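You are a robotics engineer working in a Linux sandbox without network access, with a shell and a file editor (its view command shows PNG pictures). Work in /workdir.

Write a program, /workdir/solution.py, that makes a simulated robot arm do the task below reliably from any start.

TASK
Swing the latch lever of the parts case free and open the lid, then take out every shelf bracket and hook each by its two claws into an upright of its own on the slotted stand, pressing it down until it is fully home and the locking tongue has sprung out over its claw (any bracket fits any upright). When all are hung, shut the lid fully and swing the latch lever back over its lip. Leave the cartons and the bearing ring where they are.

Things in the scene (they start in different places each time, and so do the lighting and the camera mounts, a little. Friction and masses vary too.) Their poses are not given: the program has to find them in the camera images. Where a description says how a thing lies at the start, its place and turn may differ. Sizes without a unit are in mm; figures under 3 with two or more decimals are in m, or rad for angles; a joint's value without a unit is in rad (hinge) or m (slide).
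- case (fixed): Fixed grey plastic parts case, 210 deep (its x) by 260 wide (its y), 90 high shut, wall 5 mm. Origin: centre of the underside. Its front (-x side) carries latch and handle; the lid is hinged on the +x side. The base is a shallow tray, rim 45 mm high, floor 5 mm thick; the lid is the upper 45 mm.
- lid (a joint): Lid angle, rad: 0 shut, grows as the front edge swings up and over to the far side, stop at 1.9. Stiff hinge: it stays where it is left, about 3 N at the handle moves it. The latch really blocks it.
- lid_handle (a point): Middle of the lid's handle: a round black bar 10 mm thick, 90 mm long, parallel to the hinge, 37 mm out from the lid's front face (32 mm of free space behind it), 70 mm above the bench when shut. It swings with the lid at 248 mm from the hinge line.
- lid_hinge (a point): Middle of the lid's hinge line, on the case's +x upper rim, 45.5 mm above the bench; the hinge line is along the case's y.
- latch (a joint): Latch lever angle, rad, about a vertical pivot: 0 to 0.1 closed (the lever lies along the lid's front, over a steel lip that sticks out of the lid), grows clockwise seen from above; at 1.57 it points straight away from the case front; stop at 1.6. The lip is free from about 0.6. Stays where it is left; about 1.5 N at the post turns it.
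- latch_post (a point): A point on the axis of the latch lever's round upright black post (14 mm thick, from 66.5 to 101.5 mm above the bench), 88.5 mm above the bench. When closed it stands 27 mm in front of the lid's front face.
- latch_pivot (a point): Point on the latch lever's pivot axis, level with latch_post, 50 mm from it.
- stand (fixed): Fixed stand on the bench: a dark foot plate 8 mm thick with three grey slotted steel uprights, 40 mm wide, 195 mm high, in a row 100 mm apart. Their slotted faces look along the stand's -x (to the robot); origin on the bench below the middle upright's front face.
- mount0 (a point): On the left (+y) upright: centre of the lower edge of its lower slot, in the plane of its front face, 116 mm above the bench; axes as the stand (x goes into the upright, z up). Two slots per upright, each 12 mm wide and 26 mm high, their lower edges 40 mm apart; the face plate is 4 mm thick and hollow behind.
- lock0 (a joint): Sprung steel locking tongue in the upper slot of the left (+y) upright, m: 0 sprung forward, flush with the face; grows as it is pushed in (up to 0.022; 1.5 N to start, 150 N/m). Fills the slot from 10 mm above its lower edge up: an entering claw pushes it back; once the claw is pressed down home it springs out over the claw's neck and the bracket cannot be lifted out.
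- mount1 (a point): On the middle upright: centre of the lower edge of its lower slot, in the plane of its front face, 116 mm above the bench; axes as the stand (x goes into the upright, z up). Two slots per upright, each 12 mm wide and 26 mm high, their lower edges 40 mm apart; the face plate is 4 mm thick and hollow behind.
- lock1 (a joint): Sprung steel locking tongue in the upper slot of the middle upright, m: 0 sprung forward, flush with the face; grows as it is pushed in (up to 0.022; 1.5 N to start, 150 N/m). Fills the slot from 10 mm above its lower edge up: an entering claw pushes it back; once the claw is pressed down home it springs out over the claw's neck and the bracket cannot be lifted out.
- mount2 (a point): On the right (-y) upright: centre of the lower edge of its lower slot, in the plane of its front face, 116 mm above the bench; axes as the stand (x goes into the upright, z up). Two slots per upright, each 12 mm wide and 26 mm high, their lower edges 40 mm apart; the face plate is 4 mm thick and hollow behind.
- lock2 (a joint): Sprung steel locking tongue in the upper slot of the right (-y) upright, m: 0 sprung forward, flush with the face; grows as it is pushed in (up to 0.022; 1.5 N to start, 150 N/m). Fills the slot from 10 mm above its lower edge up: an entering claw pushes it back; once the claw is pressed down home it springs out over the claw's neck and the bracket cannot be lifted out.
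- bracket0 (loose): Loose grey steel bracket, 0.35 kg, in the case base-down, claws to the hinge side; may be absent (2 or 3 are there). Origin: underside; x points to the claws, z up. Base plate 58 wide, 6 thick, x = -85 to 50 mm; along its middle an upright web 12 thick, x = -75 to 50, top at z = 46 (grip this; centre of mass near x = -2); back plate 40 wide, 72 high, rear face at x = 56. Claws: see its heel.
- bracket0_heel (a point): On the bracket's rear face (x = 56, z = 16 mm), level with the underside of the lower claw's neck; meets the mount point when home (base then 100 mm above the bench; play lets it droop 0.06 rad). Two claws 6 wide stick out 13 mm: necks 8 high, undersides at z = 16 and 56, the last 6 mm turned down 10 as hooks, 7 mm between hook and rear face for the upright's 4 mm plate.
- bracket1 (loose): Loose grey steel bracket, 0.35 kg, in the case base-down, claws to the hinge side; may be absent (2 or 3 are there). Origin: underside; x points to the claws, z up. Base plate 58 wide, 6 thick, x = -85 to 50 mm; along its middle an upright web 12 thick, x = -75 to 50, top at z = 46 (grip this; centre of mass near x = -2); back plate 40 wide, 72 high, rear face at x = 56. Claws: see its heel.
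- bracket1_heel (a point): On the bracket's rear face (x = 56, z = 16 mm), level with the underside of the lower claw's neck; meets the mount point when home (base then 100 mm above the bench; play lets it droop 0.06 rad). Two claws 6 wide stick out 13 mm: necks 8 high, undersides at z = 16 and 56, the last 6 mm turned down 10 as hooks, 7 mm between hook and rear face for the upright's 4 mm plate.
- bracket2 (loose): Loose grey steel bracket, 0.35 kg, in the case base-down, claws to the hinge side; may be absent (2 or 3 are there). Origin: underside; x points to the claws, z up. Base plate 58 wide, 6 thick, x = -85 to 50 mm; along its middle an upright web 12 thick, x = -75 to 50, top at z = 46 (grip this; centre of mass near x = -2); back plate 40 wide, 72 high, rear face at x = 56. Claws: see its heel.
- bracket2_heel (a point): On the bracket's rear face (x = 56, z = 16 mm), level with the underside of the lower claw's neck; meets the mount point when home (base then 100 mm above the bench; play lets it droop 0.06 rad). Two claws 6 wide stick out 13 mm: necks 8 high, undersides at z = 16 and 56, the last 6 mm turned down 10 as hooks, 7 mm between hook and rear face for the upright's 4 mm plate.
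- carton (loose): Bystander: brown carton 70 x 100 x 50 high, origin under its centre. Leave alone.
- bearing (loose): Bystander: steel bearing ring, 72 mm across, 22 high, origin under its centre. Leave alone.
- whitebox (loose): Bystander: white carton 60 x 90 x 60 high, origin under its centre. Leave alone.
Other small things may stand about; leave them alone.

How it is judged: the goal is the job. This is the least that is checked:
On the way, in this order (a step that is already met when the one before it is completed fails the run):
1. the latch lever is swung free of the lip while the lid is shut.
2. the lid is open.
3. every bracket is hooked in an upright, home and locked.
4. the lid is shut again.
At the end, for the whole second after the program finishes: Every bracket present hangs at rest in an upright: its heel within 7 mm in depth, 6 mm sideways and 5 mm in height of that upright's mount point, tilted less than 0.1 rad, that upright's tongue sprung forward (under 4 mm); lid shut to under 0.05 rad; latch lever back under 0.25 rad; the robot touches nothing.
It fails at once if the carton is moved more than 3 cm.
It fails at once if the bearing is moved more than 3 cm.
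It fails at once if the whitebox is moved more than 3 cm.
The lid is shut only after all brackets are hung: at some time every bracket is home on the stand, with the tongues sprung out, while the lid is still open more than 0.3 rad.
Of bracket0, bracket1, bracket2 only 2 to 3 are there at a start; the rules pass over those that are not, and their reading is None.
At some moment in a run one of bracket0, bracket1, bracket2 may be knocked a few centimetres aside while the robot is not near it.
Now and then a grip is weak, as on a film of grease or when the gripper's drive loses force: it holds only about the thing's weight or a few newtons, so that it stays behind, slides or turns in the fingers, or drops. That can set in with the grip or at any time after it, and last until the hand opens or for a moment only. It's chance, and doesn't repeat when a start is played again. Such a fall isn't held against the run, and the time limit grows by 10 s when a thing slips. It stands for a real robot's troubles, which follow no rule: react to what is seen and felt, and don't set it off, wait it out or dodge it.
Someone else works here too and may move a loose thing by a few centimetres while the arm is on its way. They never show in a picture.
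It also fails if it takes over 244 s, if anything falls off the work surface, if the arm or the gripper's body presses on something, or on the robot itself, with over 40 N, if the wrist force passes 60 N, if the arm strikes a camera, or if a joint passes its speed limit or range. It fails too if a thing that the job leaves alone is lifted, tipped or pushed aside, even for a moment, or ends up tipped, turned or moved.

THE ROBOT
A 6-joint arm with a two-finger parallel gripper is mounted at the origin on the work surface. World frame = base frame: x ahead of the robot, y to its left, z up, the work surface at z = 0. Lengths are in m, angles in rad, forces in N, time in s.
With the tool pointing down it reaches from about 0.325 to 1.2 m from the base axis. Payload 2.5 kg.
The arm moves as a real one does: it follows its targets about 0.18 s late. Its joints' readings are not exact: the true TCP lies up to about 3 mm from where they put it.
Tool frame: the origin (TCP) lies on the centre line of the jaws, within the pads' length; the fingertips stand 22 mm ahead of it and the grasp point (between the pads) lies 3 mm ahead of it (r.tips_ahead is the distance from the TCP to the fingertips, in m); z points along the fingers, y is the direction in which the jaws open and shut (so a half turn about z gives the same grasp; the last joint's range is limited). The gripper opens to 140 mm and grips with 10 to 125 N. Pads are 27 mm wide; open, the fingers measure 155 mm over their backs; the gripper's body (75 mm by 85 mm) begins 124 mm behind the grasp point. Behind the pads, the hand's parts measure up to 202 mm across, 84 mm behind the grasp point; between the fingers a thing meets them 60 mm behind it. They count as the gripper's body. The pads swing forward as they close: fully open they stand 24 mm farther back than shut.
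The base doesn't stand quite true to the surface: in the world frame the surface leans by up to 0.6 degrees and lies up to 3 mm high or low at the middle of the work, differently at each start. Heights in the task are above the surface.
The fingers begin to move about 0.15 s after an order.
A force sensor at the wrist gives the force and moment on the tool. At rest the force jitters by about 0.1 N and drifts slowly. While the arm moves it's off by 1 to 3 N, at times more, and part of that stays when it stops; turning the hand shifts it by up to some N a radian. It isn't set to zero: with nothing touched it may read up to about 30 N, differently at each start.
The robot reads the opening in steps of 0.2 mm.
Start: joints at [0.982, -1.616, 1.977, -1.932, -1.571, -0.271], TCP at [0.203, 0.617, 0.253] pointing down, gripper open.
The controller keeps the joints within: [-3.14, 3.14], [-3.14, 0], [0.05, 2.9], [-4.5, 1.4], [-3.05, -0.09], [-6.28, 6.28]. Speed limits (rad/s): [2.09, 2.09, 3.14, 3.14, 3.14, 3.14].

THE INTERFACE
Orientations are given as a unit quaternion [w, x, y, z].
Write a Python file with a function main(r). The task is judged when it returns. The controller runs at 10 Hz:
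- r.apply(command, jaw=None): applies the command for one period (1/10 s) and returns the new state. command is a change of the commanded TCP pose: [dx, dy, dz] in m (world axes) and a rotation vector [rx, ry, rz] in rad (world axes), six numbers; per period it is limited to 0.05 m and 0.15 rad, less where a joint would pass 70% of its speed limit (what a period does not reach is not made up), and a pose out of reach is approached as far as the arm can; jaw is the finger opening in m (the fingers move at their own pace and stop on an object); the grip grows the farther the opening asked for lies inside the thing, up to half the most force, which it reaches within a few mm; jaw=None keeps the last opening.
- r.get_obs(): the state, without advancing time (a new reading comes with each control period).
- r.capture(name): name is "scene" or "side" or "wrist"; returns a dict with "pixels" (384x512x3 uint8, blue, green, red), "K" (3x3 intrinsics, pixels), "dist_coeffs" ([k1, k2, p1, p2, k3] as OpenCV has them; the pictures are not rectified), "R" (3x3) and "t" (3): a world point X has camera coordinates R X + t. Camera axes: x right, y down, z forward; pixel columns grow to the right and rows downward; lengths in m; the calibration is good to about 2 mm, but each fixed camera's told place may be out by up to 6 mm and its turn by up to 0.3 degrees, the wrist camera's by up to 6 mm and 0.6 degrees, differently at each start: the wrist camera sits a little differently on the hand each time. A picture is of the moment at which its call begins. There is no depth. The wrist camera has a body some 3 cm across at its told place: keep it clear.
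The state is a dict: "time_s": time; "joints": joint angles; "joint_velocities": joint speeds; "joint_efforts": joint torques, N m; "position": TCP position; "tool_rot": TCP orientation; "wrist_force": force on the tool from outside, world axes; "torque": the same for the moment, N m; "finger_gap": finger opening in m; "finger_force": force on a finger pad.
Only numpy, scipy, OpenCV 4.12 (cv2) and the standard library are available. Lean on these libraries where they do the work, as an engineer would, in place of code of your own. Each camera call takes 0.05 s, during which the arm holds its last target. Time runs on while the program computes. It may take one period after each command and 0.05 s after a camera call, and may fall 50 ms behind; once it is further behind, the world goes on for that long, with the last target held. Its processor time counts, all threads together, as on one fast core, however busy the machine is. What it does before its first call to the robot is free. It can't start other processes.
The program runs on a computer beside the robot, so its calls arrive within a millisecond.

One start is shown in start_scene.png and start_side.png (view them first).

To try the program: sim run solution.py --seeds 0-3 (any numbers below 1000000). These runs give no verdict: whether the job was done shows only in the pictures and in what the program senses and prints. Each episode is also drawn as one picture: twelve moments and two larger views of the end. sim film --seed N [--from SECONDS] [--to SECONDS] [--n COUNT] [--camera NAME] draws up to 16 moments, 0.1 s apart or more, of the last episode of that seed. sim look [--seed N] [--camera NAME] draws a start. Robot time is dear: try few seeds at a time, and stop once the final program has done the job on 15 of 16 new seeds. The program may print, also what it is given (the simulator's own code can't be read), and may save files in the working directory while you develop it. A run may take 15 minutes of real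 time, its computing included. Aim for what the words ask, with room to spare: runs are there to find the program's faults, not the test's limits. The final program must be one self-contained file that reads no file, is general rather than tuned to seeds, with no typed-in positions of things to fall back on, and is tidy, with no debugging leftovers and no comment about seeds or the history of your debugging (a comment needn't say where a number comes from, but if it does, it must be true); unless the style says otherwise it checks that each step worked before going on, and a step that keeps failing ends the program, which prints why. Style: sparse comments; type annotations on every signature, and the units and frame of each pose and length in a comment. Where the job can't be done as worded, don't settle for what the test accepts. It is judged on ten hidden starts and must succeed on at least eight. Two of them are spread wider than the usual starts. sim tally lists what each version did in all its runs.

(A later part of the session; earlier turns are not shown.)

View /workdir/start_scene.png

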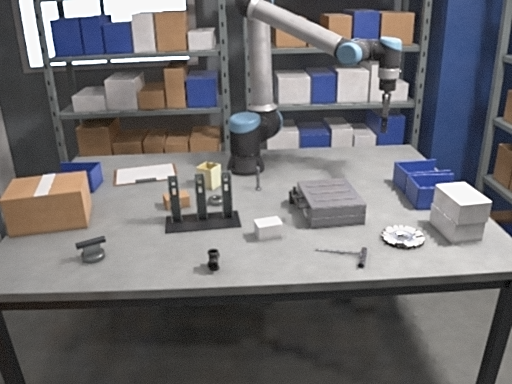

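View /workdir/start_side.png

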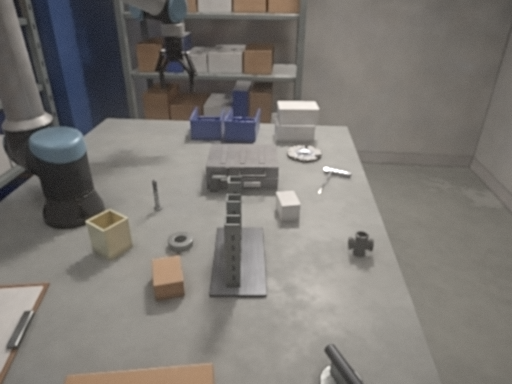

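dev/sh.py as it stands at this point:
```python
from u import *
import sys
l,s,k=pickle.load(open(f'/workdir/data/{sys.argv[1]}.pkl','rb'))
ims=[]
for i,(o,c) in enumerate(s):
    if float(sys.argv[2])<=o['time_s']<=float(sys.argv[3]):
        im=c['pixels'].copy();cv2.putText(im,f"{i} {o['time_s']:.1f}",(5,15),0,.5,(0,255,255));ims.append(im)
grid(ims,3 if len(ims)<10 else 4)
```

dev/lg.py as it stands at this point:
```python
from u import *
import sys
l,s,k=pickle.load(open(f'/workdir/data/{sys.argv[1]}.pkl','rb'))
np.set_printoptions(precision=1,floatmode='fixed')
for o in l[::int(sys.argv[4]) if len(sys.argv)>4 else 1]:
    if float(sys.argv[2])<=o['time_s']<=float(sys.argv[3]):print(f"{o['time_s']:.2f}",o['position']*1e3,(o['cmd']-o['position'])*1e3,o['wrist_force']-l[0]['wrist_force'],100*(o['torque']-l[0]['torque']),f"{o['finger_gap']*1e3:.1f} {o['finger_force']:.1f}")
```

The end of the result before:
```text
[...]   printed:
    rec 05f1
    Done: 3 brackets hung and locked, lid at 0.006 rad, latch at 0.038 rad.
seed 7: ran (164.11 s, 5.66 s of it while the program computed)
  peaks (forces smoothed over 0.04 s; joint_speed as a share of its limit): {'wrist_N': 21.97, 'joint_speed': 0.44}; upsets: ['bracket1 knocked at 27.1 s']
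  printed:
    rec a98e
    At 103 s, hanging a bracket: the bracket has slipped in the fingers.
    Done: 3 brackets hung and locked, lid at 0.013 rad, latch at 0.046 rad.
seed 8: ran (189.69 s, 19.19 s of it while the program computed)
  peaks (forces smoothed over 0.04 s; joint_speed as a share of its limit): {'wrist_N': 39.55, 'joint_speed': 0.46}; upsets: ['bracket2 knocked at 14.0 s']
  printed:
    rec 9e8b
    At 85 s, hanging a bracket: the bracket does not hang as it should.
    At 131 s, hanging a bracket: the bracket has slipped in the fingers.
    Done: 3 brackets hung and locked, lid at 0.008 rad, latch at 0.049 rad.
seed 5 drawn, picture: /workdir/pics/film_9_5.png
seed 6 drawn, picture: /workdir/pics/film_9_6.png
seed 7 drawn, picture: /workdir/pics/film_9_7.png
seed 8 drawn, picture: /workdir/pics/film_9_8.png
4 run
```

```bash
cd /workdir; for i in a8b1 05f1 a98e 9e8b; do echo == $i; grep -E ' (grip|hanging|brackets_in_case|stand|calibrate|_joint_angle|roomiest) |press \[-0. -0. -1.\] True' data/$i.txt | cut -c1-130; done; python3 dev/sh.py a8b1 60 113
```

View /workdir/m.png

```text
== a8b1
12.6 5 calibrate [0.5188 0.333  0.0037] 1.626342672536874 [ 0.6019 -0.2863 -0.0045] -0.17025941814744955 [ 0.0043 -0.0121]
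12.6 6 _joint_angle latch 0.089
12.6 6 roomiest [-0.0043  0.0121 -0.9999] 0.2970260417481183
20.8 7 _joint_angle latch 1.126
20.8 7 roomiest [-0.0043  0.0121 -0.9999] 0.2954153796556947
32.4 8 _joint_angle lid 1.821
35.9 9 brackets_in_case [0.0066 0.0025 0.0049] [ 0.0053 -0.0826  0.0052] [-0.0004  0.082   0.0047]
42.4 12 grip 0.81 [-0.8518  0.0089 -3.9216] 0.011 61 px [-0.4  0.9 -0.7]
44.0 13 grip 0.73 [-0.4039  0.0081  0.0045] 0.003 61 px [0.5 0.6 0.7]
47.8 14 grip 0.64 [-0.4644  0.056  -1.1134] -0.003 61 px [ 0.9  0.4 -0.6]
47.8 14 stand 0.84 [-1.0027 -0.7588  0.7177]
51.9 15 grip 0.44 [-1.0165 -0.0114 -3.1038] 0.004 61 px [ 0.8  1.1 -0.7]
58.9 16 hanging [-0.501   0.914  -1.2425] [ 0.0085 -0.0468 -0.0119]
62.5 17 brackets_in_case [-0.0003  0.0821  0.0047] [-0.0096 -0.0925  0.0054]
69.2 20 grip 0.75 [-0.7887 -0.0207 -3.1171] 0.005 61 px [ 0.3  0.8 -0.8]
70.7 21 grip 0.72 [-0.2374 -0.0142 -1.4866] -0.002 61 px [ 0.4  0.1 -1. ]
74.2 22 grip 0.55 [-0.0719  0.0535 -0.1165] -0.007 61 px [ 0.8 -0.1 -0.8]
74.2 22 stand 0.78 [ 1.3611 -0.2911 -0.2558]
78.4 23 grip 0.46 [-3.4012  0.005  -2.2146] 0.054 61 px [0.2 5.1 7.5]
103.2 28 grip 0.65 [-0.4156  0.0105 -1.3913] 0.013 61 px [-0.8  0.7  0.8]
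104.8 29 grip 0.56 [-0.5085  0.0338 -0.8349] 0.009 61 px [-0.1  0.7  0.9]
108.4 30 grip 0.58 [-0.0755  0.0795 -0.1635] 0.011 61 px [-1.   0.3  1.2]
108.4 30 stand 0.77 [-0.0186 -0.0365  0.0295]
112.3 31 grip 0.51 [-1.6216  0.0003 -1.6406] 0.042 61 px [-1.6  2.7  4.9]
137.2 36 grip 0.65 [-0.3608 -0.0024 -1.4462] 0.014 61 px [-1.1  0.6  0.9]
138.9 37 grip 0.55 [-0.4846  0.0251 -0.9583] 0.01 61 px [-0.3  0.7  0.9]
142.3 38 grip 0.58 [-0.0641  0.0753 -0.1651] 0.012 61 px [-1.1  0.3  1.2]
142.3 38 stand 0.77 [-0.0101  0.0195  0.0117]
146.3 39 grip 0.52 [-1.5815  0.0075 -1.652 ] 0.041 61 px [-1.6  2.7  4.8]
171.2 44 grip 0.64 [-0.3154 -0.0085 -1.2957] 0.013 61 px [-1.   0.5  0.8]
172.8 45 grip 0.58 [-0.4371  0.0009 -1.2434] 0.013 61 px [-0.7  0.7  0.9]
176.4 46 grip 0.6 [-0.1304  0.0878 -0.4141] 0.012 61 px [-1.1  0.4  1.1]
176.4 46 stand 0.77 [ 0.0049  0.0177 -0.0083]
180.5 47 grip 0.66 [-3.6258 -0.0299 -1.1449] 0.038 61 px [2.5 5.2 6.8]
205.6 52 grip 0.65 [-0.1736  0.0179 -0.9847] 0.011 61 px [-1.   0.3  0.6]
207.3 53 grip 0.5 [-0.1985  0.0397  0.0104] 0.005 61 px [-0.1  0.3  0.7]
210.9 54 grip 0.6 [ 0.01   0.08  -0.213] 0.01 61 px [-1.1  0.2  0.9]
210.9 54 stand 0.77 [-0.013  -0.0008 -0.0012]
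214.9 55 grip 0.54 [-1.4861  0.0132 -1.5972] 0.04 61 px [-1.6  2.5  4.5]
240.0 60 grip 0.67 [-0.4353  0.008  -1.4561] 0.012 61 px [-0.7  0.6  0.7]
241.6 61 grip 0.6 [-0.5241 -0.0003 -1.3848] 0.011 61 px [-0.5  0.8  0.8]
== 05f1
13.7 5 calibrate [0.4879 0.3021 0.0027] 1.6379073875776424 [ 0.5279 -0.1644  0.0012] -0.09299773182133363 [ 0.0045 -0.0003]
13.7 6 _joint_angle latch 0.018
13.7 6 roomiest [-0.0045  0.0003 -1.    ] 0.13741146301064516
22.0 7 _joint_angle latch 1.145
22.0 7 roomiest [-0.0045  0.0003 -1.    ] 0.13930364006038107
33.5 8 _joint_angle lid 1.835
37.0 9 brackets_in_case [-0.0006  0.0026  0.005 ] [0.0173 0.0648 0.0047] [-0.     -0.0832  0.0054]
43.4 12 grip 0.68 [-0.1374 -0.0196  0.6893] -0.011 61 px [ 1.5  0.  -0.6]
45.0 13 grip 0.63 [-0.253  -0.0356 -0.0077] -0.011 61 px [ 1.7  0.1 -1. ]
48.3 14 grip 0.66 [ 0.0132 -0.0187  1.7426] -0.012 61 px [ 1.6 -0.1 -0.1]
48.3 14 stand 0.85 [-0.4157  0.3246  0.0048]
52.4 15 grip 0.48 [-0.7636 -0.0054 -1.977 ] 0.006 61 px [ 0.3  0.9 -0. ]
59.9 16 hanging [-0.9153  0.3869 -3.6706] [-0.0218 -0.0374  0.0013]
63.0 17 brackets_in_case [0.0174 0.0651 0.0047] [ 0.0001 -0.0832  0.0054]
69.7 20 grip 0.66 [-0.0609 -0.0239  0.9596] -0.012 61 px [ 1.5 -0.1 -0.6]
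71.2 21 grip 0.73 [-0.1424 -0.039   0.3652] -0.011 61 px [ 1.5  0.  -0.8]
74.3 22 grip 0.64 [ 0.0489 -0.0563  1.7929] -0.011 61 px [ 1.5 -0.1 -0. ]
74.3 22 stand 0.76 [-0.0219 -0.4934  0.3099]
78.4 23 grip 0.54 [-0.7806  0.0058 -1.9976] 0.006 61 px [0.3 0.9 0. ]
86.0 24 hanging [-0.6555  0.2792 -3.5821] [-0.0223 -0.0393 -0.0005]
89.0 25 brackets_in_case [ 0.0001 -0.0832  0.0054]
95.4 28 grip 0.67 [ 0.1414 -0.0071  0.9892] -0.013 61 px [ 1.3 -0.3 -0.9]
96.9 29 grip 0.65 [-0.0041 -0.0197  1.0192] -0.01 61 px [ 1.3 -0.1 -0.4]
100.1 30 grip 0.78 [ 0.1525 -0.0654 -0.6591] 0.001 61 px [-0.5 -0.2 -0.5]
100.1 30 stand 0.75 [ 0.1611 -0.4414  0.1044]
104.1 31 grip 0.61 [-0.774   0.0304 -2.9372] 0.007 61 px [ 0.   0.8 -0.6]
111.8 32 hanging [-0.6969  0.387  -4.2945] [-0.0221 -0.0428 -0.0009]
111.8 32 roomiest [-0.0045  0.0003 -1.    ] 0.1412447071086531
126.1 33 _joint_angle lid 0.006
126.1 33 roomiest [-0.0045  0.0003 -1.    ] 0.0972481733952843
134.4 34 _joint_angle latch 0.038
== a98e
12.5 5 calibrate [0.5005 0.3551 0.0019] 1.6244614128089072 [ 0.5145 -0.1862 -0.0018] 0.06225548996481532 [-0.0027 -0.0085]
12.5 6 _joint_angle latch 0.056
12.5 6 roomiest [ 0.0027  0.0085 -1.    ] 0.18491299843578243
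20.7 7 _joint_angle latch 1.146
20.7 7 roomiest [ 0.0027  0.0085 -1.    ] 0.2098737072896794
32.2 8 _joint_angle lid 1.836
35.8 9 brackets_in_case [ 0.0181 -0.0776  0.0046] [-0.0105  0.0273  0.0052] [0.0135 0.0863 0.0052]
42.5 12 grip 0.69 [ 0.3194 -0.0526  0.8301] -0.002 61 px [-0.2 -0.4  0.1]
44.1 13 grip 0.68 [ 0.352  -0.0704  0.2551] -0.004 61 px [-0.2 -0.5 -0.6]
48.0 14 grip 0.75 [0.7855 0.0056 1.4225] 0.002 61 px [-1.3 -0.8  0.4]
48.0 14 stand 0.83 [ 0.4573 -0.3815  0.4686]
51.9 15 grip 0.63 [0.0388 0.0136 0.7395] -0.001 61 px [0.2 0.  0.3]
60.1 16 hanging [-0.6359 -0.2759 -2.3648] [-0.0032 -0.038  -0.0057]
64.2 17 brackets_in_case [-0.0104  0.0274  0.0052] [0.0135 0.0864 0.0052]
72.6 21 grip 0.68 [ 0.2582 -0.0788 -0.452 ] -0.002 61 px [-0.3 -0.4 -0.8]
74.2 22 grip 0.7 [ 0.2249 -0.0611 -1.0259] -0.003 61 px [-0.4 -0.5 -1.3]
77.5 23 grip 0.76 [0.7884 0.0007 0.433 ] -0.001 61 px [-1.2 -1.  -0.6]
77.5 23 stand 0.77 [-0.5018 -0.0996 -0.2566]
81.5 24 grip 0.52 [ 0.2397 -0.0282  1.0642] -0.01 61 px [ 0.9 -0.4 -0.6]
89.2 25 hanging [-0.5067 -0.3557 -2.8147] [-0.0037 -0.0399 -0.0061]
92.3 26 brackets_in_case [-0.0105  0.0275  0.0052]
98.8 29 grip 0.72 [ 0.3542 -0.0667  0.727 ] -0.004 61 px [-0.  -0.5 -0.3]
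100.4 30 grip 0.71 [ 0.7484 -0.0624 -0.3631] -0.007 68 px [-0.7 -1.1 -1.8]
103.4 31 grip 0.8 [ 1.1037 -0.0308 -2.2282] -0.006 68 px [-1.9 -1.8 -3.3]
124.4 36 grip 0.68 [-0.3295 -0.0037 -0.6271] 0.004 61 px [0.  0.4 0.4]
125.9 37 grip 0.69 [-0.3182 -0.013  -0.6013] 0.005 61 px [-0.   0.4  0.4]
128.3 38 grip 0.79 [0.0624 0.0137 0.2393] 0.002 61 px [-0.3 -0.   0.3]
128.3 38 stand 0.74 [-0.1407 -0.34   -0.176 ]
132.2 39 grip 0.54 [-0.4004 -0.0092  0.9858] -0.008 61 px [1.8 0.5 0.2]
140.1 40 hanging [-0.4896 -0.2479 -1.8593] [-0.001  -0.0447 -0.0056]
140.1 40 roomiest [ 0.0027  0.0085 -1.    ] 0.21153516671902575
154.4 41 _joint_angle lid 0.013
154.4 41 roomiest [ 0.0027  0.0085 -1.    ] 0.18289015555501123
162.8 42 _joint_angle latch 0.046
== 9e8b
12.5 5 calibrate [ 0.4903  0.2566 -0.0021] 1.6633999510036852 [ 0.6575 -0.177  -0.0012] -0.08987898812428263 [ 0.0017 -0.0011]
12.5 6 _joint_angle latch 0.004
12.5 6 roomiest [-0.0017  0.0011 -1.    ] 0.2007227627761721
20.7 7 _joint_angle latch 1.146
20.7 7 roomiest [-0.0017  0.0011 -1.    ] 0.1502441332577903
32.3 8 _joint_angle lid 1.841
35.9 9 brackets_in_case [ 0.0109 -0.0886  0.0051] [ 0.0037 -0.002   0.005 ] [0.0026 0.0806 0.0049]
43.0 12 grip 0.65 [ 0.0884 -0.042   0.4399] -0.003 61 px [ 0.2 -0.1 -0.1]
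44.5 13 grip 0.67 [ 0.1127 -0.0603 -0.0226] -0.003 61 px [ 0.1 -0.2 -0.5]
47.9 14 grip 0.68 [-0.5006 -0.1133 -1.9369] 0.004 61 px [-0.   0.5 -0.4]
47.9 14 stand 0.84 [ 0.9491  0.1671 -0.2683]
51.8 15 grip 0.37 [-0.5712 -0.058  -2.7073] 0.009 61 px [-0.6  0.6 -0.4]
55.8 15 press [-0. -0. -1.] True [-1.0244 -0.245  -0.8356] [-0.4952  0.6836  8.6055]
58.1 15 press [-0. -0. -1.] True [-1.2299 -0.114  -0.483 ] [ 0.735  -0.3441  4.2665]
59.6 16 hanging [-0.4118  0.0931 -2.4479] [ 0.0049 -0.0481  0.0088]
62.5 17 brackets_in_case [ 0.0038 -0.0019  0.005 ] [0.0027 0.0807 0.0049]
69.1 20 grip 0.62 [-0.0257 -0.0468  0.1511] -0.001 61 px [ 0.2  0.  -0. ]
70.6 21 grip 0.66 [ 0.1335 -0.0252 -0.1453] -0.002 61 px [-0.1 -0.2 -0.5]
73.8 22 grip 0.71 [ 0.0111 -0.1139 -0.8122] -0.0 61 px [-0.2 -0.1 -0.6]
73.8 22 stand 0.79 [-1.1036 -0.6196  0.4593]
77.6 23 grip 0.41 [-0.1553 -0.0371 -1.5017] 0.002 61 px [-0.3  0.  -0.7]
81.7 23 press [-0. -0. -1.] True [-0.9499 -0.2072 -1.3153] [-0.2046  0.3816  7.8869]
84.0 23 press [-0. -0. -1.] True [-1.1964 -0.0739 -0.9426] [ 0.6775 -0.0203  3.9924]
85.5 24 hanging [ 0.0502 -0.9668  6.7508] [ 0.0183 -0.0344  0.0086]
116.0 30 press [-0. -0. -1.] True [-1.4144 -0.2606 -3.1694] [-5.3294  2.3615  7.4695]
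118.0 30 press [-0. -0. -1.] True [-1.4104 -0.3461 -3.0652] [-3.688   0.7813  4.6895]
119.5 31 hanging [-1.1437 -0.8127 -0.6827] [ 0.0116 -0.0587  0.0094]
122.4 32 brackets_in_case [0.0027 0.0807 0.0049]
129.3 35 grip 0.7 [-0.1195 -0.072  -0.3391] 0.0 61 px [ 0.1  0.1 -0.1]
130.8 36 grip 0.69 [ 0.3083  0.0163 -3.3814] -0.006 68 px [-0.8 -0.9 -3.4]
150.2 41 grip 0.69 [-0.4065 -0.0724 -0.4053] 0.006 61 px [0.  0.6 0.8]
151.8 42 grip 0.7 [-0.3844 -0.009  -1.1093] 0.005 61 px [-0.1  0.5  0.2]
154.9 43 grip 0.65 [-0.2145 -0.0923 -0.0856] 0.005 61 px [-0.1  0.4  0.7]
154.9 43 stand 0.74 [-1.0081 -0.3269 -0.0515]
158.9 44 grip 0.4 [-0.5497  0.005  -2.3806] 0.024 61 px [-2.   0.9  1.5]
162.7 44 press [-0. -0. -1.] True [-0.5497 -0.1496 -0.4651] [0.8835 0.0877 6.9568]
164.9 44 press [-0. -0. -1.] True [-0.7497 -0.098  -0.2223] [ 1.0113 -0.1719  4.5165]
166.5 45 hanging [-0.7185 -0.656  -2.246 ] [ 0.0127 -0.0405 -0.0024]
166.5 45 roomiest [-0.0017  0.0011 -1.    ] 0.10072691405687662
180.0 46 _joint_angle lid 0.008
180.0 46 roomiest [-0.0017  0.0011 -1.    ] 0.09820477084661666
188.3 47 _joint_angle latch 0.049
```

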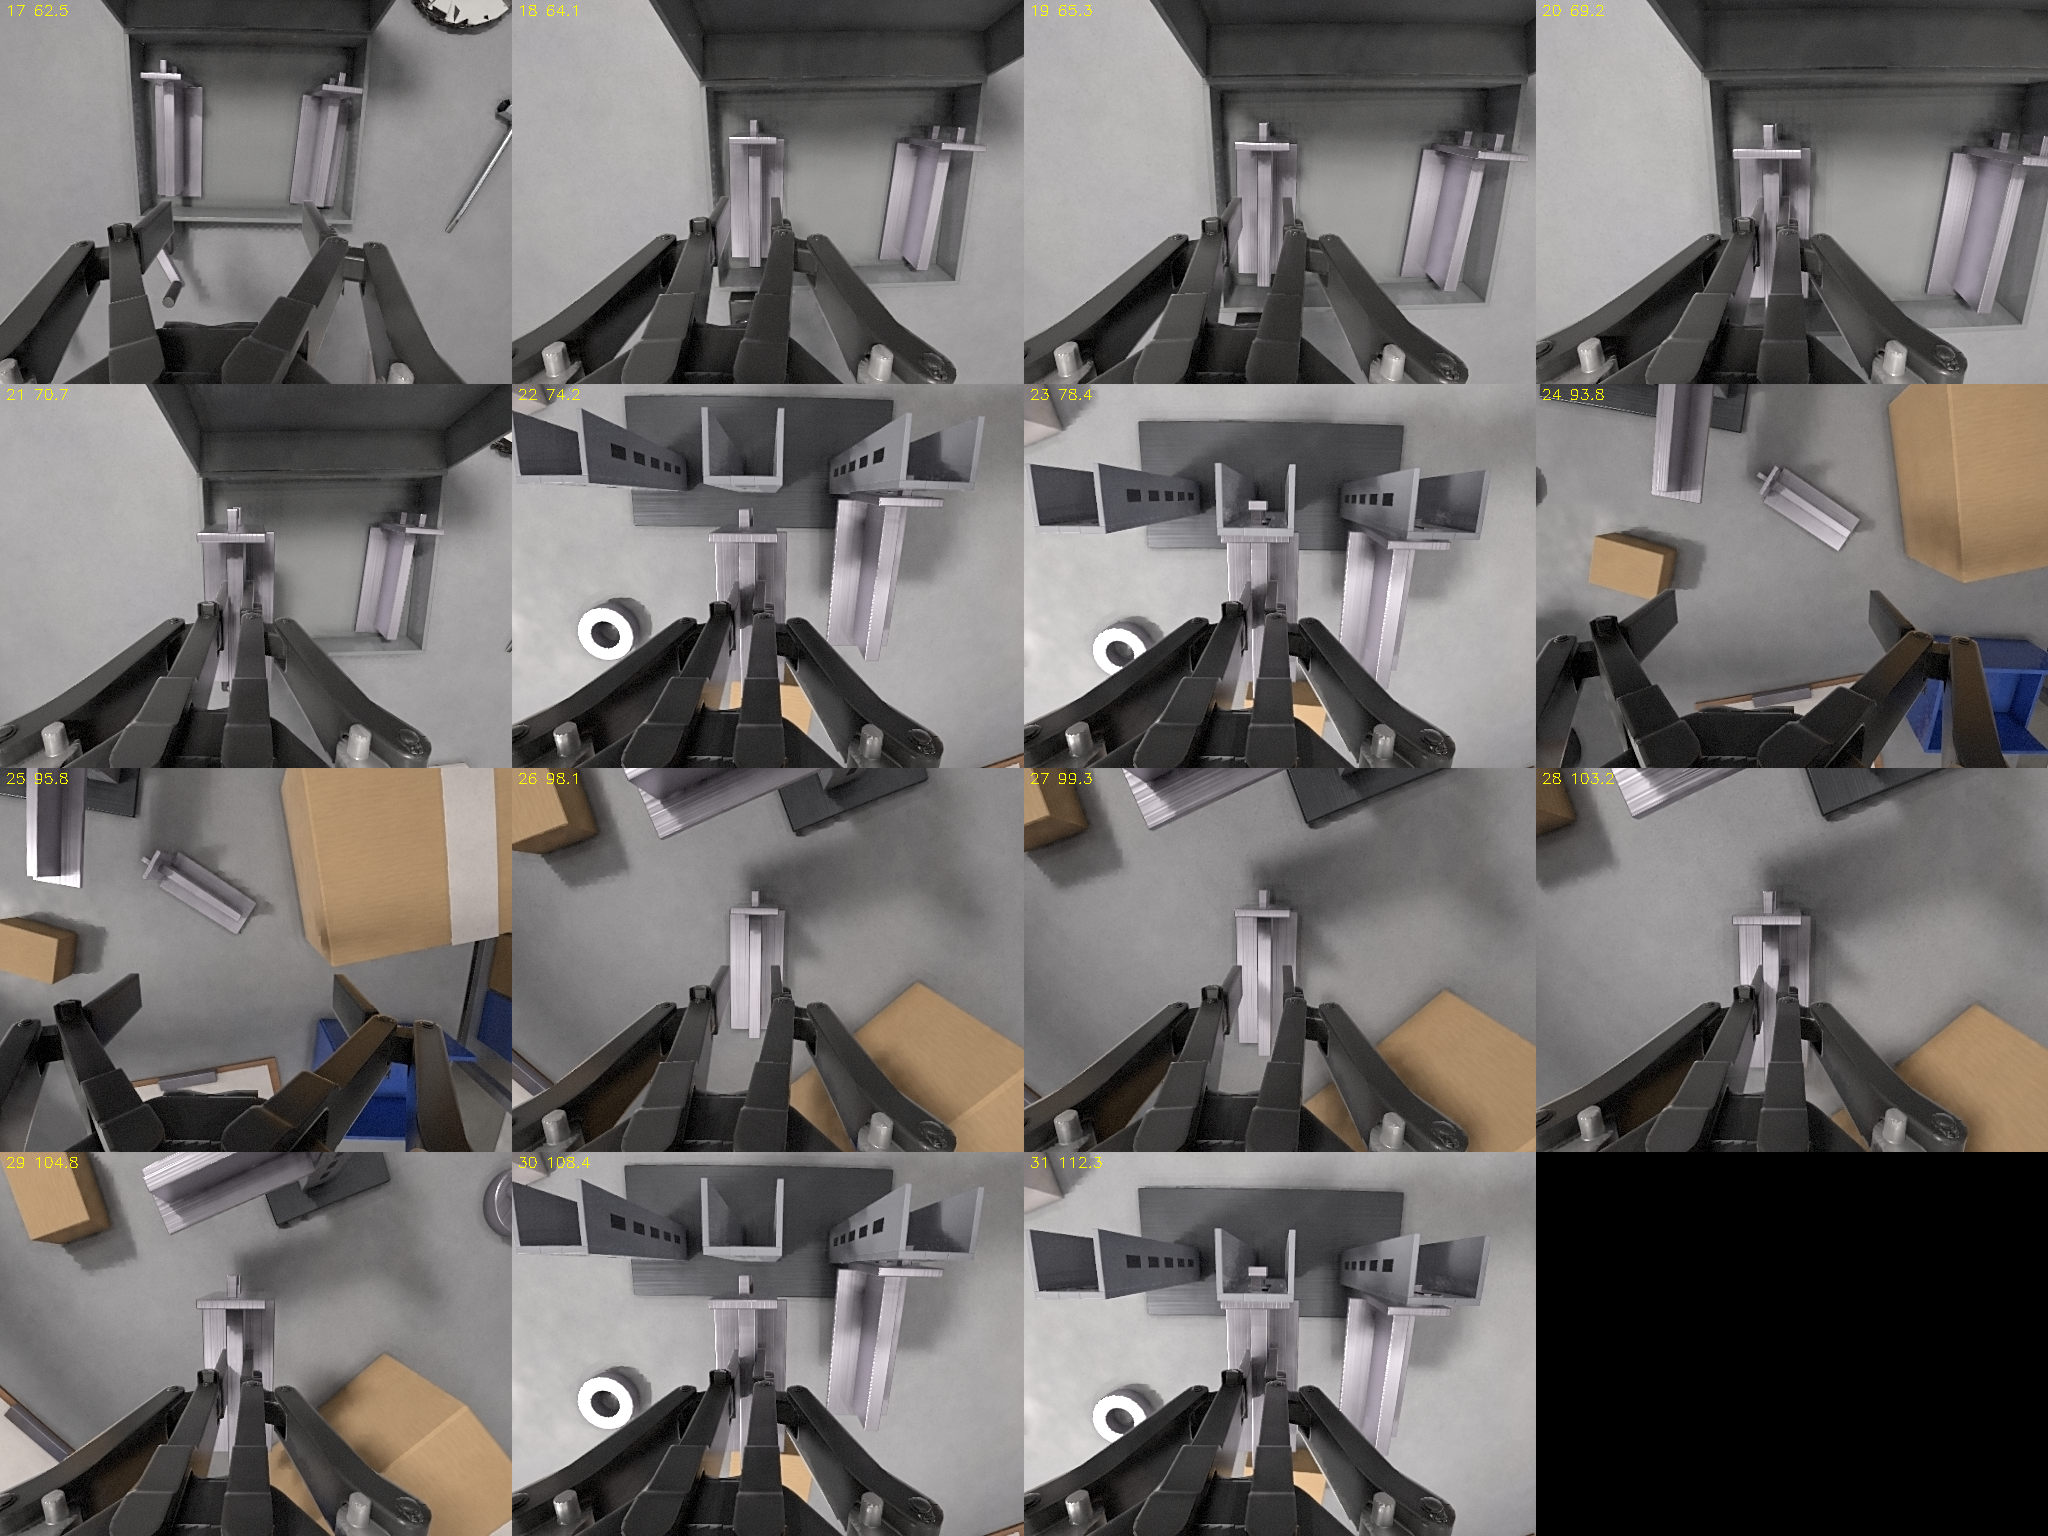

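```bash
cd /workdir; python3 dev/lg.py a98e 97.3 100.5;echo; python3 dev/lg.py 9e8b 128 131; awk '$1>85 && $1<117' data/9e8b.txt | grep -v 'bracket 0.[0-4]'; python3 dev/lg.py 9e8b 112.5 118.5 2;python3 dev/sh.py 9e8b 85 131
```

View /workdir/m.png

```text
97.34 [473.9 340.6  40.9] [0.0 0.0 0.0] [ 0.1 -0.4  0.2] [-10.5  -5.5   2.6] 13.1 0.0
97.44 [474.0 340.6  40.9] [-0.1 -0.0 -0.1] [-0.1 -0.3 -0.2] [-13.6   3.8   2.4] 11.3 21.9
97.54 [474.0 340.6  40.9] [-0.1 -0.0 -0.1] [-0.0 -0.4  1.2] [-10.8  -4.8   1.9] 11.3 22.2
97.64 [474.0 340.6  40.9] [-0.1 -0.0 -0.1] [-0.0 -0.4  1.2] [-10.1  -5.2   2.6] 11.3 22.2
97.74 [474.2 340.7  41.1] [-0.2 -0.1 -0.2] [ 0.2 -0.5  1.0] [-15.2  -9.2   2.0] 10.2 61.2
97.84 [474.1 340.7  41.1] [-0.2 -0.1 -0.2] [-0.2 -0.4  3.1] [-10.1  -0.4   1.9] 10.2 61.5
97.94 [474.1 340.7  41.1] [-0.2 -0.1  0.6] [ 0.8 -0.1  0.8] [  0.5 -27.3   3.5] 10.2 61.4
98.04 [473.8 340.5  41.2] [0.2 0.1 2.2] [-0.2 -0.3 -3.1] [-11.1  -2.9   2.4] 10.2 60.9
98.14 [473.6 340.5  42.2] [0.3 0.1 3.7] [-0.3 -0.5 -3.0] [-10.6  -6.0   2.4] 10.2 60.9
98.24 [473.6 340.5  44.0] [0.3 0.1 4.3] [ 0.3 -0.6 -3.1] [-10.8  -5.2   2.7] 10.2 60.9
98.34 [473.7 340.5  46.3] [0.3 0.1 3.7] [-0.2 -0.6 -2.6] [-11.3  -5.9   2.7] 10.2 60.9
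98.44 [473.7 340.5  48.3] [0.2 0.1 2.5] [ 0.0 -0.6 -2.8] [-10.9  -5.5   3.1] 10.2 60.9
98.54 [473.7 340.5  49.7] [0.2 0.1 1.1] [ 0.1 -0.1 -2.6] [-10.6  -5.9   2.1] 10.2 60.9
98.64 [473.7 340.5  50.4] [0.2 0.1 0.5] [ 0.1 -0.5 -3.0] [-10.5  -6.5   2.6] 10.2 60.9
98.74 [473.7 340.5  50.6] [0.2 0.1 0.3] [-0.0 -0.5 -3.0] [-10.6  -6.3   2.5] 10.2 60.9
98.84 [473.7 340.5  50.6] [0.3 0.1 0.3] [ 0.0 -0.5 -3.1] [-10.5  -5.1   1.8] 10.2 60.9
98.99 [473.6 340.5  50.8] [0.3 0.1 3.4] [-0.2 -0.4 -3.4] [-10.4  -5.2   2.7] 10.2 60.9
99.09 [473.6 340.5  52.4] [0.4 0.1 8.4] [ 0.1 -1.0 -3.4] [-10.8  -5.9   2.8] 10.2 60.9
99.19 [473.5 340.4  56.7] [ 0.4  0.2 14.0] [ 0.2 -0.4 -3.6] [-10.3  -6.2   2.4] 10.2 60.9
99.29 [473.6 340.5  64.2] [ 0.4  0.1 19.8] [-0.4 -1.1 -3.6] [-11.5  -4.9   2.7] 10.2 60.9
99.39 [473.6 340.5  74.8] [ 0.3  0.1 22.4] [-0.2 -0.5 -3.4] [-10.9  -5.5   2.7] 10.2 60.9
99.49 [473.8 340.5  87.3] [ 0.2  0.1 23.3] [ 0.6 -0.8 -2.8] [-10.5  -6.3   2.1] 10.2 60.9
99.59 [473.8 340.6 100.3] [ 0.1  0.0 23.5] [ 0.0 -0.8 -2.5] [-11.4  -5.0   3.2] 10.2 60.9
99.69 [473.9 340.6 113.4] [ 0.1  0.0 23.6] [ 0.1 -0.1 -2.6] [-10.1  -5.9   2.5] 10.2 60.9
99.79 [473.9 340.6 126.6] [ 0.0  0.0 20.4] [-0.6 -0.8 -3.3] [-10.4  -6.1   2.1] 10.2 60.9
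99.89 [474.0 340.6 138.2] [-0.0 -0.0 15.4] [-0.5 -0.5 -2.4] [ -9.2 -10.0   1.8] 10.2 60.9
99.99 [473.9 340.6 147.1] [-0.0 -0.0  9.8] [-0.7  0.1 -1.2] [-11.1  -6.4   2.7] 11.3 24.6
100.09 [473.9 340.6 152.9] [0.0 0.0 4.0] [-0.0 -0.2 -2.5] [-10.1  -6.2   2.3] 9.7 68.1
100.19 [473.8 340.6 155.5] [0.1 0.0 1.4] [-0.1 -0.3 -2.8] [-10.4  -6.1   2.6] 9.7 68.1
100.29 [473.8 340.5 156.3] [0.2 0.1 0.6] [ 0.1 -0.4 -3.0] [-10.4  -6.1   2.3] 9.7 68.1
100.39 [473.7 340.5 156.5] [0.2 0.1 0.4] [ 0.0 -0.4 -3.1] [-10.6  -5.7   2.5] 9.7 68.1

128.07 [410.7 248.3  37.0] [-0.1 -0.0 -0.1] [ 1.7 -1.2  1.2] [ -8.7 -14.4   4.1] 11.3 22.1
128.17 [410.9 248.3  37.1] [-0.3 -0.1 -0.2] [ 1.9 -1.1  2.1] [ -9.9 -20.3   1.1] 10.2 61.1
128.27 [410.9 248.3  37.1] [-0.3 -0.1 -0.2] [ 1.8 -1.1  3.0] [ -5.6 -16.5   1.7] 10.2 61.2
128.37 [410.9 248.3  37.2] [-0.3 -0.0  0.6] [ 2.4 -0.9  1.0] [  0.9 -38.6   1.5] 10.2 61.0
128.47 [410.4 248.2  37.3] [0.1 0.0 2.1] [ 1.0 -1.5 -3.3] [-12.4  -6.3   1.4] 10.2 60.7
128.57 [410.3 248.2  38.3] [0.3 0.1 3.6] [ 1.2 -1.5 -3.1] [-11.4  -9.8   1.3] 10.2 60.7
128.67 [410.3 248.2  40.1] [0.3 0.1 4.3] [ 1.2 -1.2 -2.9] [-11.7 -10.0   2.2] 10.2 60.7
128.77 [410.3 248.2  42.4] [0.2 0.0 3.7] [ 1.1 -1.6 -2.9] [-11.2 -10.4   1.9] 10.2 60.7
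128.87 [410.3 248.2  44.4] [0.2 0.1 2.5] [ 1.4 -1.4 -3.1] [-12.0 -11.0   1.5] 10.2 60.7
128.97 [410.4 248.2  45.8] [0.2 0.0 1.1] [ 1.0 -1.1 -3.0] [-11.5 -10.0   1.6] 10.2 60.7
129.07 [410.4 248.2  46.4] [0.2 0.1 0.5] [ 1.1 -1.4 -2.9] [-11.6  -9.9   1.3] 10.2 60.7
129.17 [410.3 248.2  46.6] [0.2 0.0 0.3] [ 1.2 -1.2 -3.0] [-11.1  -9.9   1.0] 10.2 60.7
129.27 [410.3 248.2  46.7] [0.2 0.0 0.2] [ 1.2 -1.3 -3.1] [-11.1 -10.3   1.7] 10.2 60.7
129.42 [410.2 248.2  46.8] [0.3 0.1 3.4] [ 1.2 -1.3 -3.3] [-11.0  -7.6   1.8] 10.9 37.3
129.52 [410.2 248.2  48.5] [0.4 0.1 8.4] [ 1.2 -1.3 -3.3] [-6.9 -8.8  1.9] 9.7 68.2
129.62 [410.2 248.2  52.8] [ 0.4  0.1 14.0] [ 1.3 -0.9 -3.6] [-11.3  -9.8   1.2] 9.7 68.2
129.72 [410.2 248.2  60.3] [ 0.3  0.1 19.8] [ 1.2 -0.7 -3.2] [-11.2  -8.8   1.1] 9.7 68.2
129.82 [410.3 248.2  70.9] [ 0.2  0.1 22.4] [ 1.1 -1.7 -3.2] [-11.5  -9.8   1.5] 9.7 68.2
129.92 [410.5 248.2  83.3] [ 0.1  0.0 23.2] [ 1.5 -1.8 -3.4] [-11.1 -10.2   1.6] 9.7 68.2
130.02 [410.5 248.2  96.3] [ 0.0  0.0 23.5] [ 1.6 -1.1 -3.4] [-11.3 -11.0   1.2] 9.7 68.2
130.12 [410.6 248.2 109.5] [-0.0 -0.0 23.6] [ 1.1 -1.0 -3.4] [-12.3  -9.9   1.8] 9.7 68.2
130.22 [410.6 248.2 122.6] [-0.0 -0.0 20.4] [ 1.7 -1.7 -2.3] [-11.2 -10.1   1.7] 9.7 68.2
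130.32 [410.6 248.3 134.2] [-0.1 -0.0 15.4] [ 1.5 -1.1 -3.1] [-11.9  -9.9   1.4] 9.7 68.2
130.42 [410.6 248.3 143.1] [-0.0 -0.0  9.8] [ 1.3 -1.4 -2.4] [-11.2  -9.6   2.0] 9.7 68.2
130.52 [410.6 248.2 148.9] [-0.0  0.0  4.0] [ 0.8 -0.9 -2.3] [-11.6 -10.4   1.5] 9.7 68.2
130.62 [410.5 248.2 151.5] [0.1 0.0 1.4] [ 0.9 -1.2 -2.6] [-11.6 -10.0   2.1] 9.7 68.2
130.72 [410.4 248.2 152.3] [0.2 0.0 0.6] [ 1.4 -1.2 -3.1] [-11.2 -10.5   1.1] 9.7 68.2
130.82 [410.4 248.2 152.6] [0.2 0.0 0.4] [ 1.1 -1.3 -3.1] [-11.4  -9.3   1.3] 9.7 68.2
130.97 [410.3 248.2 152.5] [ 0.2  0.0 -3.2] [ 1.0 -1.2 -2.7] [-11.1  -9.7   1.7] 9.7 68.2
85.5 24 bracket 0.61 [ 0.6021 -0.173   0.0953] [ 0.0083 -0.0379 -0.0852]
85.5 24 bracket 0.66 [ 0.6024 -0.1734  0.104 ] [ 0.0162 -0.0313 -0.0826]
85.5 24 hanging [ 0.0502 -0.9668  6.7508] [ 0.0183 -0.0344  0.0086]
90.8 26 bracket 0.5 [ 0.6051 -0.1762  0.0714] [-0.0368 -0.0558 -0.093 ]
103.9 28 bracket 0.64 [ 0.5992 -0.1732  0.0838] [-0.0158  0.0257 -0.0979]
103.9 28 bracket 0.67 [ 0.6017 -0.1721  0.093 ] [ 0.0054 -0.0515 -0.0877]
111.1 29 bracket 0.68 [ 0.6015 -0.1726  0.093 ] [ 0.0052 -0.0515 -0.0836]
111.1 29 bracket 0.68 [ 0.6015 -0.1726  0.093 ] [ 0.0052 -0.0515 -0.0836]
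111.1 29 track [-0.1757 -0.5334 -0.    ]
112.3 30 bracket 0.64 [ 0.6013 -0.1727  0.093 ] [ 0.0053 -0.0515 -0.0851]
112.3 30 bracket 0.64 [ 0.6013 -0.1727  0.093 ] [ 0.0053 -0.0515 -0.0851]
112.3 30 track [-0.1398 -0.0624  0.0001]
115.5 30 press [-0. -0. -1.] False [-1.4243 -0.2051 -3.0467] [-3.1526  1.9199  4.2325]
116.0 30 press [-0. -0. -1.] True [-1.4144 -0.2606 -3.1694] [-5.3294  2.3615  7.4695]
112.65 [ 595.6 -172.5  168.8] [-0.0  0.0  0.0] [-0.2  1.4 -0.0] [ 3.9  5.1 -1.6] 32.0 0.0
112.85 [ 595.6 -172.6  168.2] [ 0.1  0.0 -2.9] [0.0 1.2 0.4] [ 3.7  5.0 -3.1] 32.0 0.0
113.05 [ 595.9 -172.6  164.0] [ 0.3  0.0 -6.9] [-0.5  1.4  0.3] [ 4.5  5.3 -1.3] 32.0 0.0
113.25 [ 596.2 -172.6  155.9] [ 0.3  0.0 -8.1] [-0.1  1.2  0.1] [ 4.9  5.5 -2.3] 32.0 0.0
113.45 [ 596.7 -172.6  146.7] [ 0.4  0.0 -8.2] [-0.5  1.5 -0.1] [ 4.9  4.9 -1.8] 32.0 0.0
113.65 [ 597.1 -172.5  137.4] [ 0.3  0.0 -7.0] [-0.3  1.0 -0.2] [ 4.6  5.1 -1.7] 32.0 0.0
113.85 [ 597.4 -172.5  130.2] [ 0.2 -0.0 -3.3] [-0.3  1.3 -0.4] [ 4.6  5.1 -2.3] 32.0 0.0
114.05 [ 597.5 -172.5  127.2] [ 0.1 -0.0 -0.4] [-0.3  1.7 -0.3] [ 4.2  4.5 -2.6] 32.0 0.0
114.25 [ 597.6 -172.5  126.9] [ 0.0  0.0 -0.0] [-0.2  1.5 -0.2] [ 4.2  5.4 -1.6] 32.0 0.0
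114.45 [ 597.6 -172.6  126.8] [-0.0  0.0 -0.0] [-0.3  1.5 -0.1] [ 3.4  5.1 -2.0] 13.1 0.0
114.65 [ 597.6 -172.6  126.8] [-0.0  0.0  0.0] [-0.1  1.5 -0.2] [ 4.3  4.8 -2.4] 13.1 0.0
114.85 [ 597.6 -172.5  126.9] [-0.0 -0.1 -0.0] [-1.5  3.0  2.0] [58.0 37.6 13.7] 11.3 22.7
115.05 [ 597.6 -172.5  126.9] [-0.0 -0.1 -0.1] [-3.5  3.5  4.7] [77.7 96.2 19.5] 10.2 62.4
115.25 [ 597.6 -172.5  126.9] [ 0.0 -0.1 -0.1] [-3.3  3.3  4.3] [71.3 89.7 17.0] 10.2 62.4
115.45 [ 597.6 -172.5  126.9] [ 0.0 -0.1 -0.1] [-3.4  3.3  4.2] [71.1 88.8 16.8] 10.2 62.4
115.65 [ 597.6 -172.5  126.8] [-0.0 -0.0 -0.8] [-6.8  4.4  9.5] [107.3 187.9  25.6] 10.2 62.9
115.85 [ 597.6 -172.6  126.5] [-0.0  0.1  0.1] [-14.2   6.7  20.1] [183.1 399.0  39.4] 10.2 64.3
116.05 [ 597.6 -172.5  126.8] [-0.0  0.0 -0.1] [-5.5  3.8  7.5] [ 85.6 151.7  22.1] 10.2 62.7
116.25 [ 597.6 -172.5  127.1] [-0.0 -0.0  0.9] [ 0.0  2.5 -0.3] [35.9 -3.6 10.6] 10.2 61.8
116.45 [ 597.5 -172.4  128.0] [ 0.0 -0.1  1.3] [ 2.5  1.3 -4.1] [ -2.0 -62.9  -2.4] 10.2 61.3
116.65 [ 597.4 -172.4  129.2] [ 0.1 -0.1  1.4] [ 2.0  1.0 -5.7] [ -8.8 -43.7  -3.9] 10.2 61.2
116.85 [ 597.2 -172.3  130.1] [ 0.3 -0.2 -0.4] [  6.0  -0.5 -12.6] [ -52.7 -114.1  -14.7] 10.2 60.6
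117.05 [ 597.4 -172.3  129.5] [ 0.2 -0.2  0.2] [ 3.8  0.7 -7.1] [-15.2 -89.1  -5.0] 10.2 61.3
117.25 [ 597.5 -172.4  129.1] [ 0.1 -0.1 -0.8] [ 2.3  1.4 -3.9] [  0.2 -65.7  -1.8] 10.2 61.7
117.45 [ 597.5 -172.5  128.0] [ 0.0 -0.1 -1.1] [ 1.1  1.2 -2.2] [  0.5 -36.2   0.2] 10.2 61.8
117.65 [ 597.6 -172.6  126.8] [-0.0  0.1 -1.3] [-6.3  2.7  9.1] [ 54.3 178.3  17.0] 10.2 63.3
117.85 [ 597.6 -172.7  126.8] [-0.0  0.1  0.1] [-7.3  3.2  9.2] [ 65.8 200.8  17.9] 10.2 63.4
118.05 [ 597.6 -172.6  126.9] [-0.0  0.1 -0.1] [-3.0  2.0  3.6] [21.8 81.1  8.7] 10.2 62.6
118.25 [ 597.6 -172.5  126.8] [0.0 0.0 0.0] [-0.3  1.4 -0.1] [ 4.3  5.3 -1.5] 32.0 0.0
118.45 [ 597.5 -172.5  127.0] [-0.1 -0.0  3.6] [-0.4  1.4 -0.3] [ 3.6  6.3 -1.3] 32.0 0.0
```

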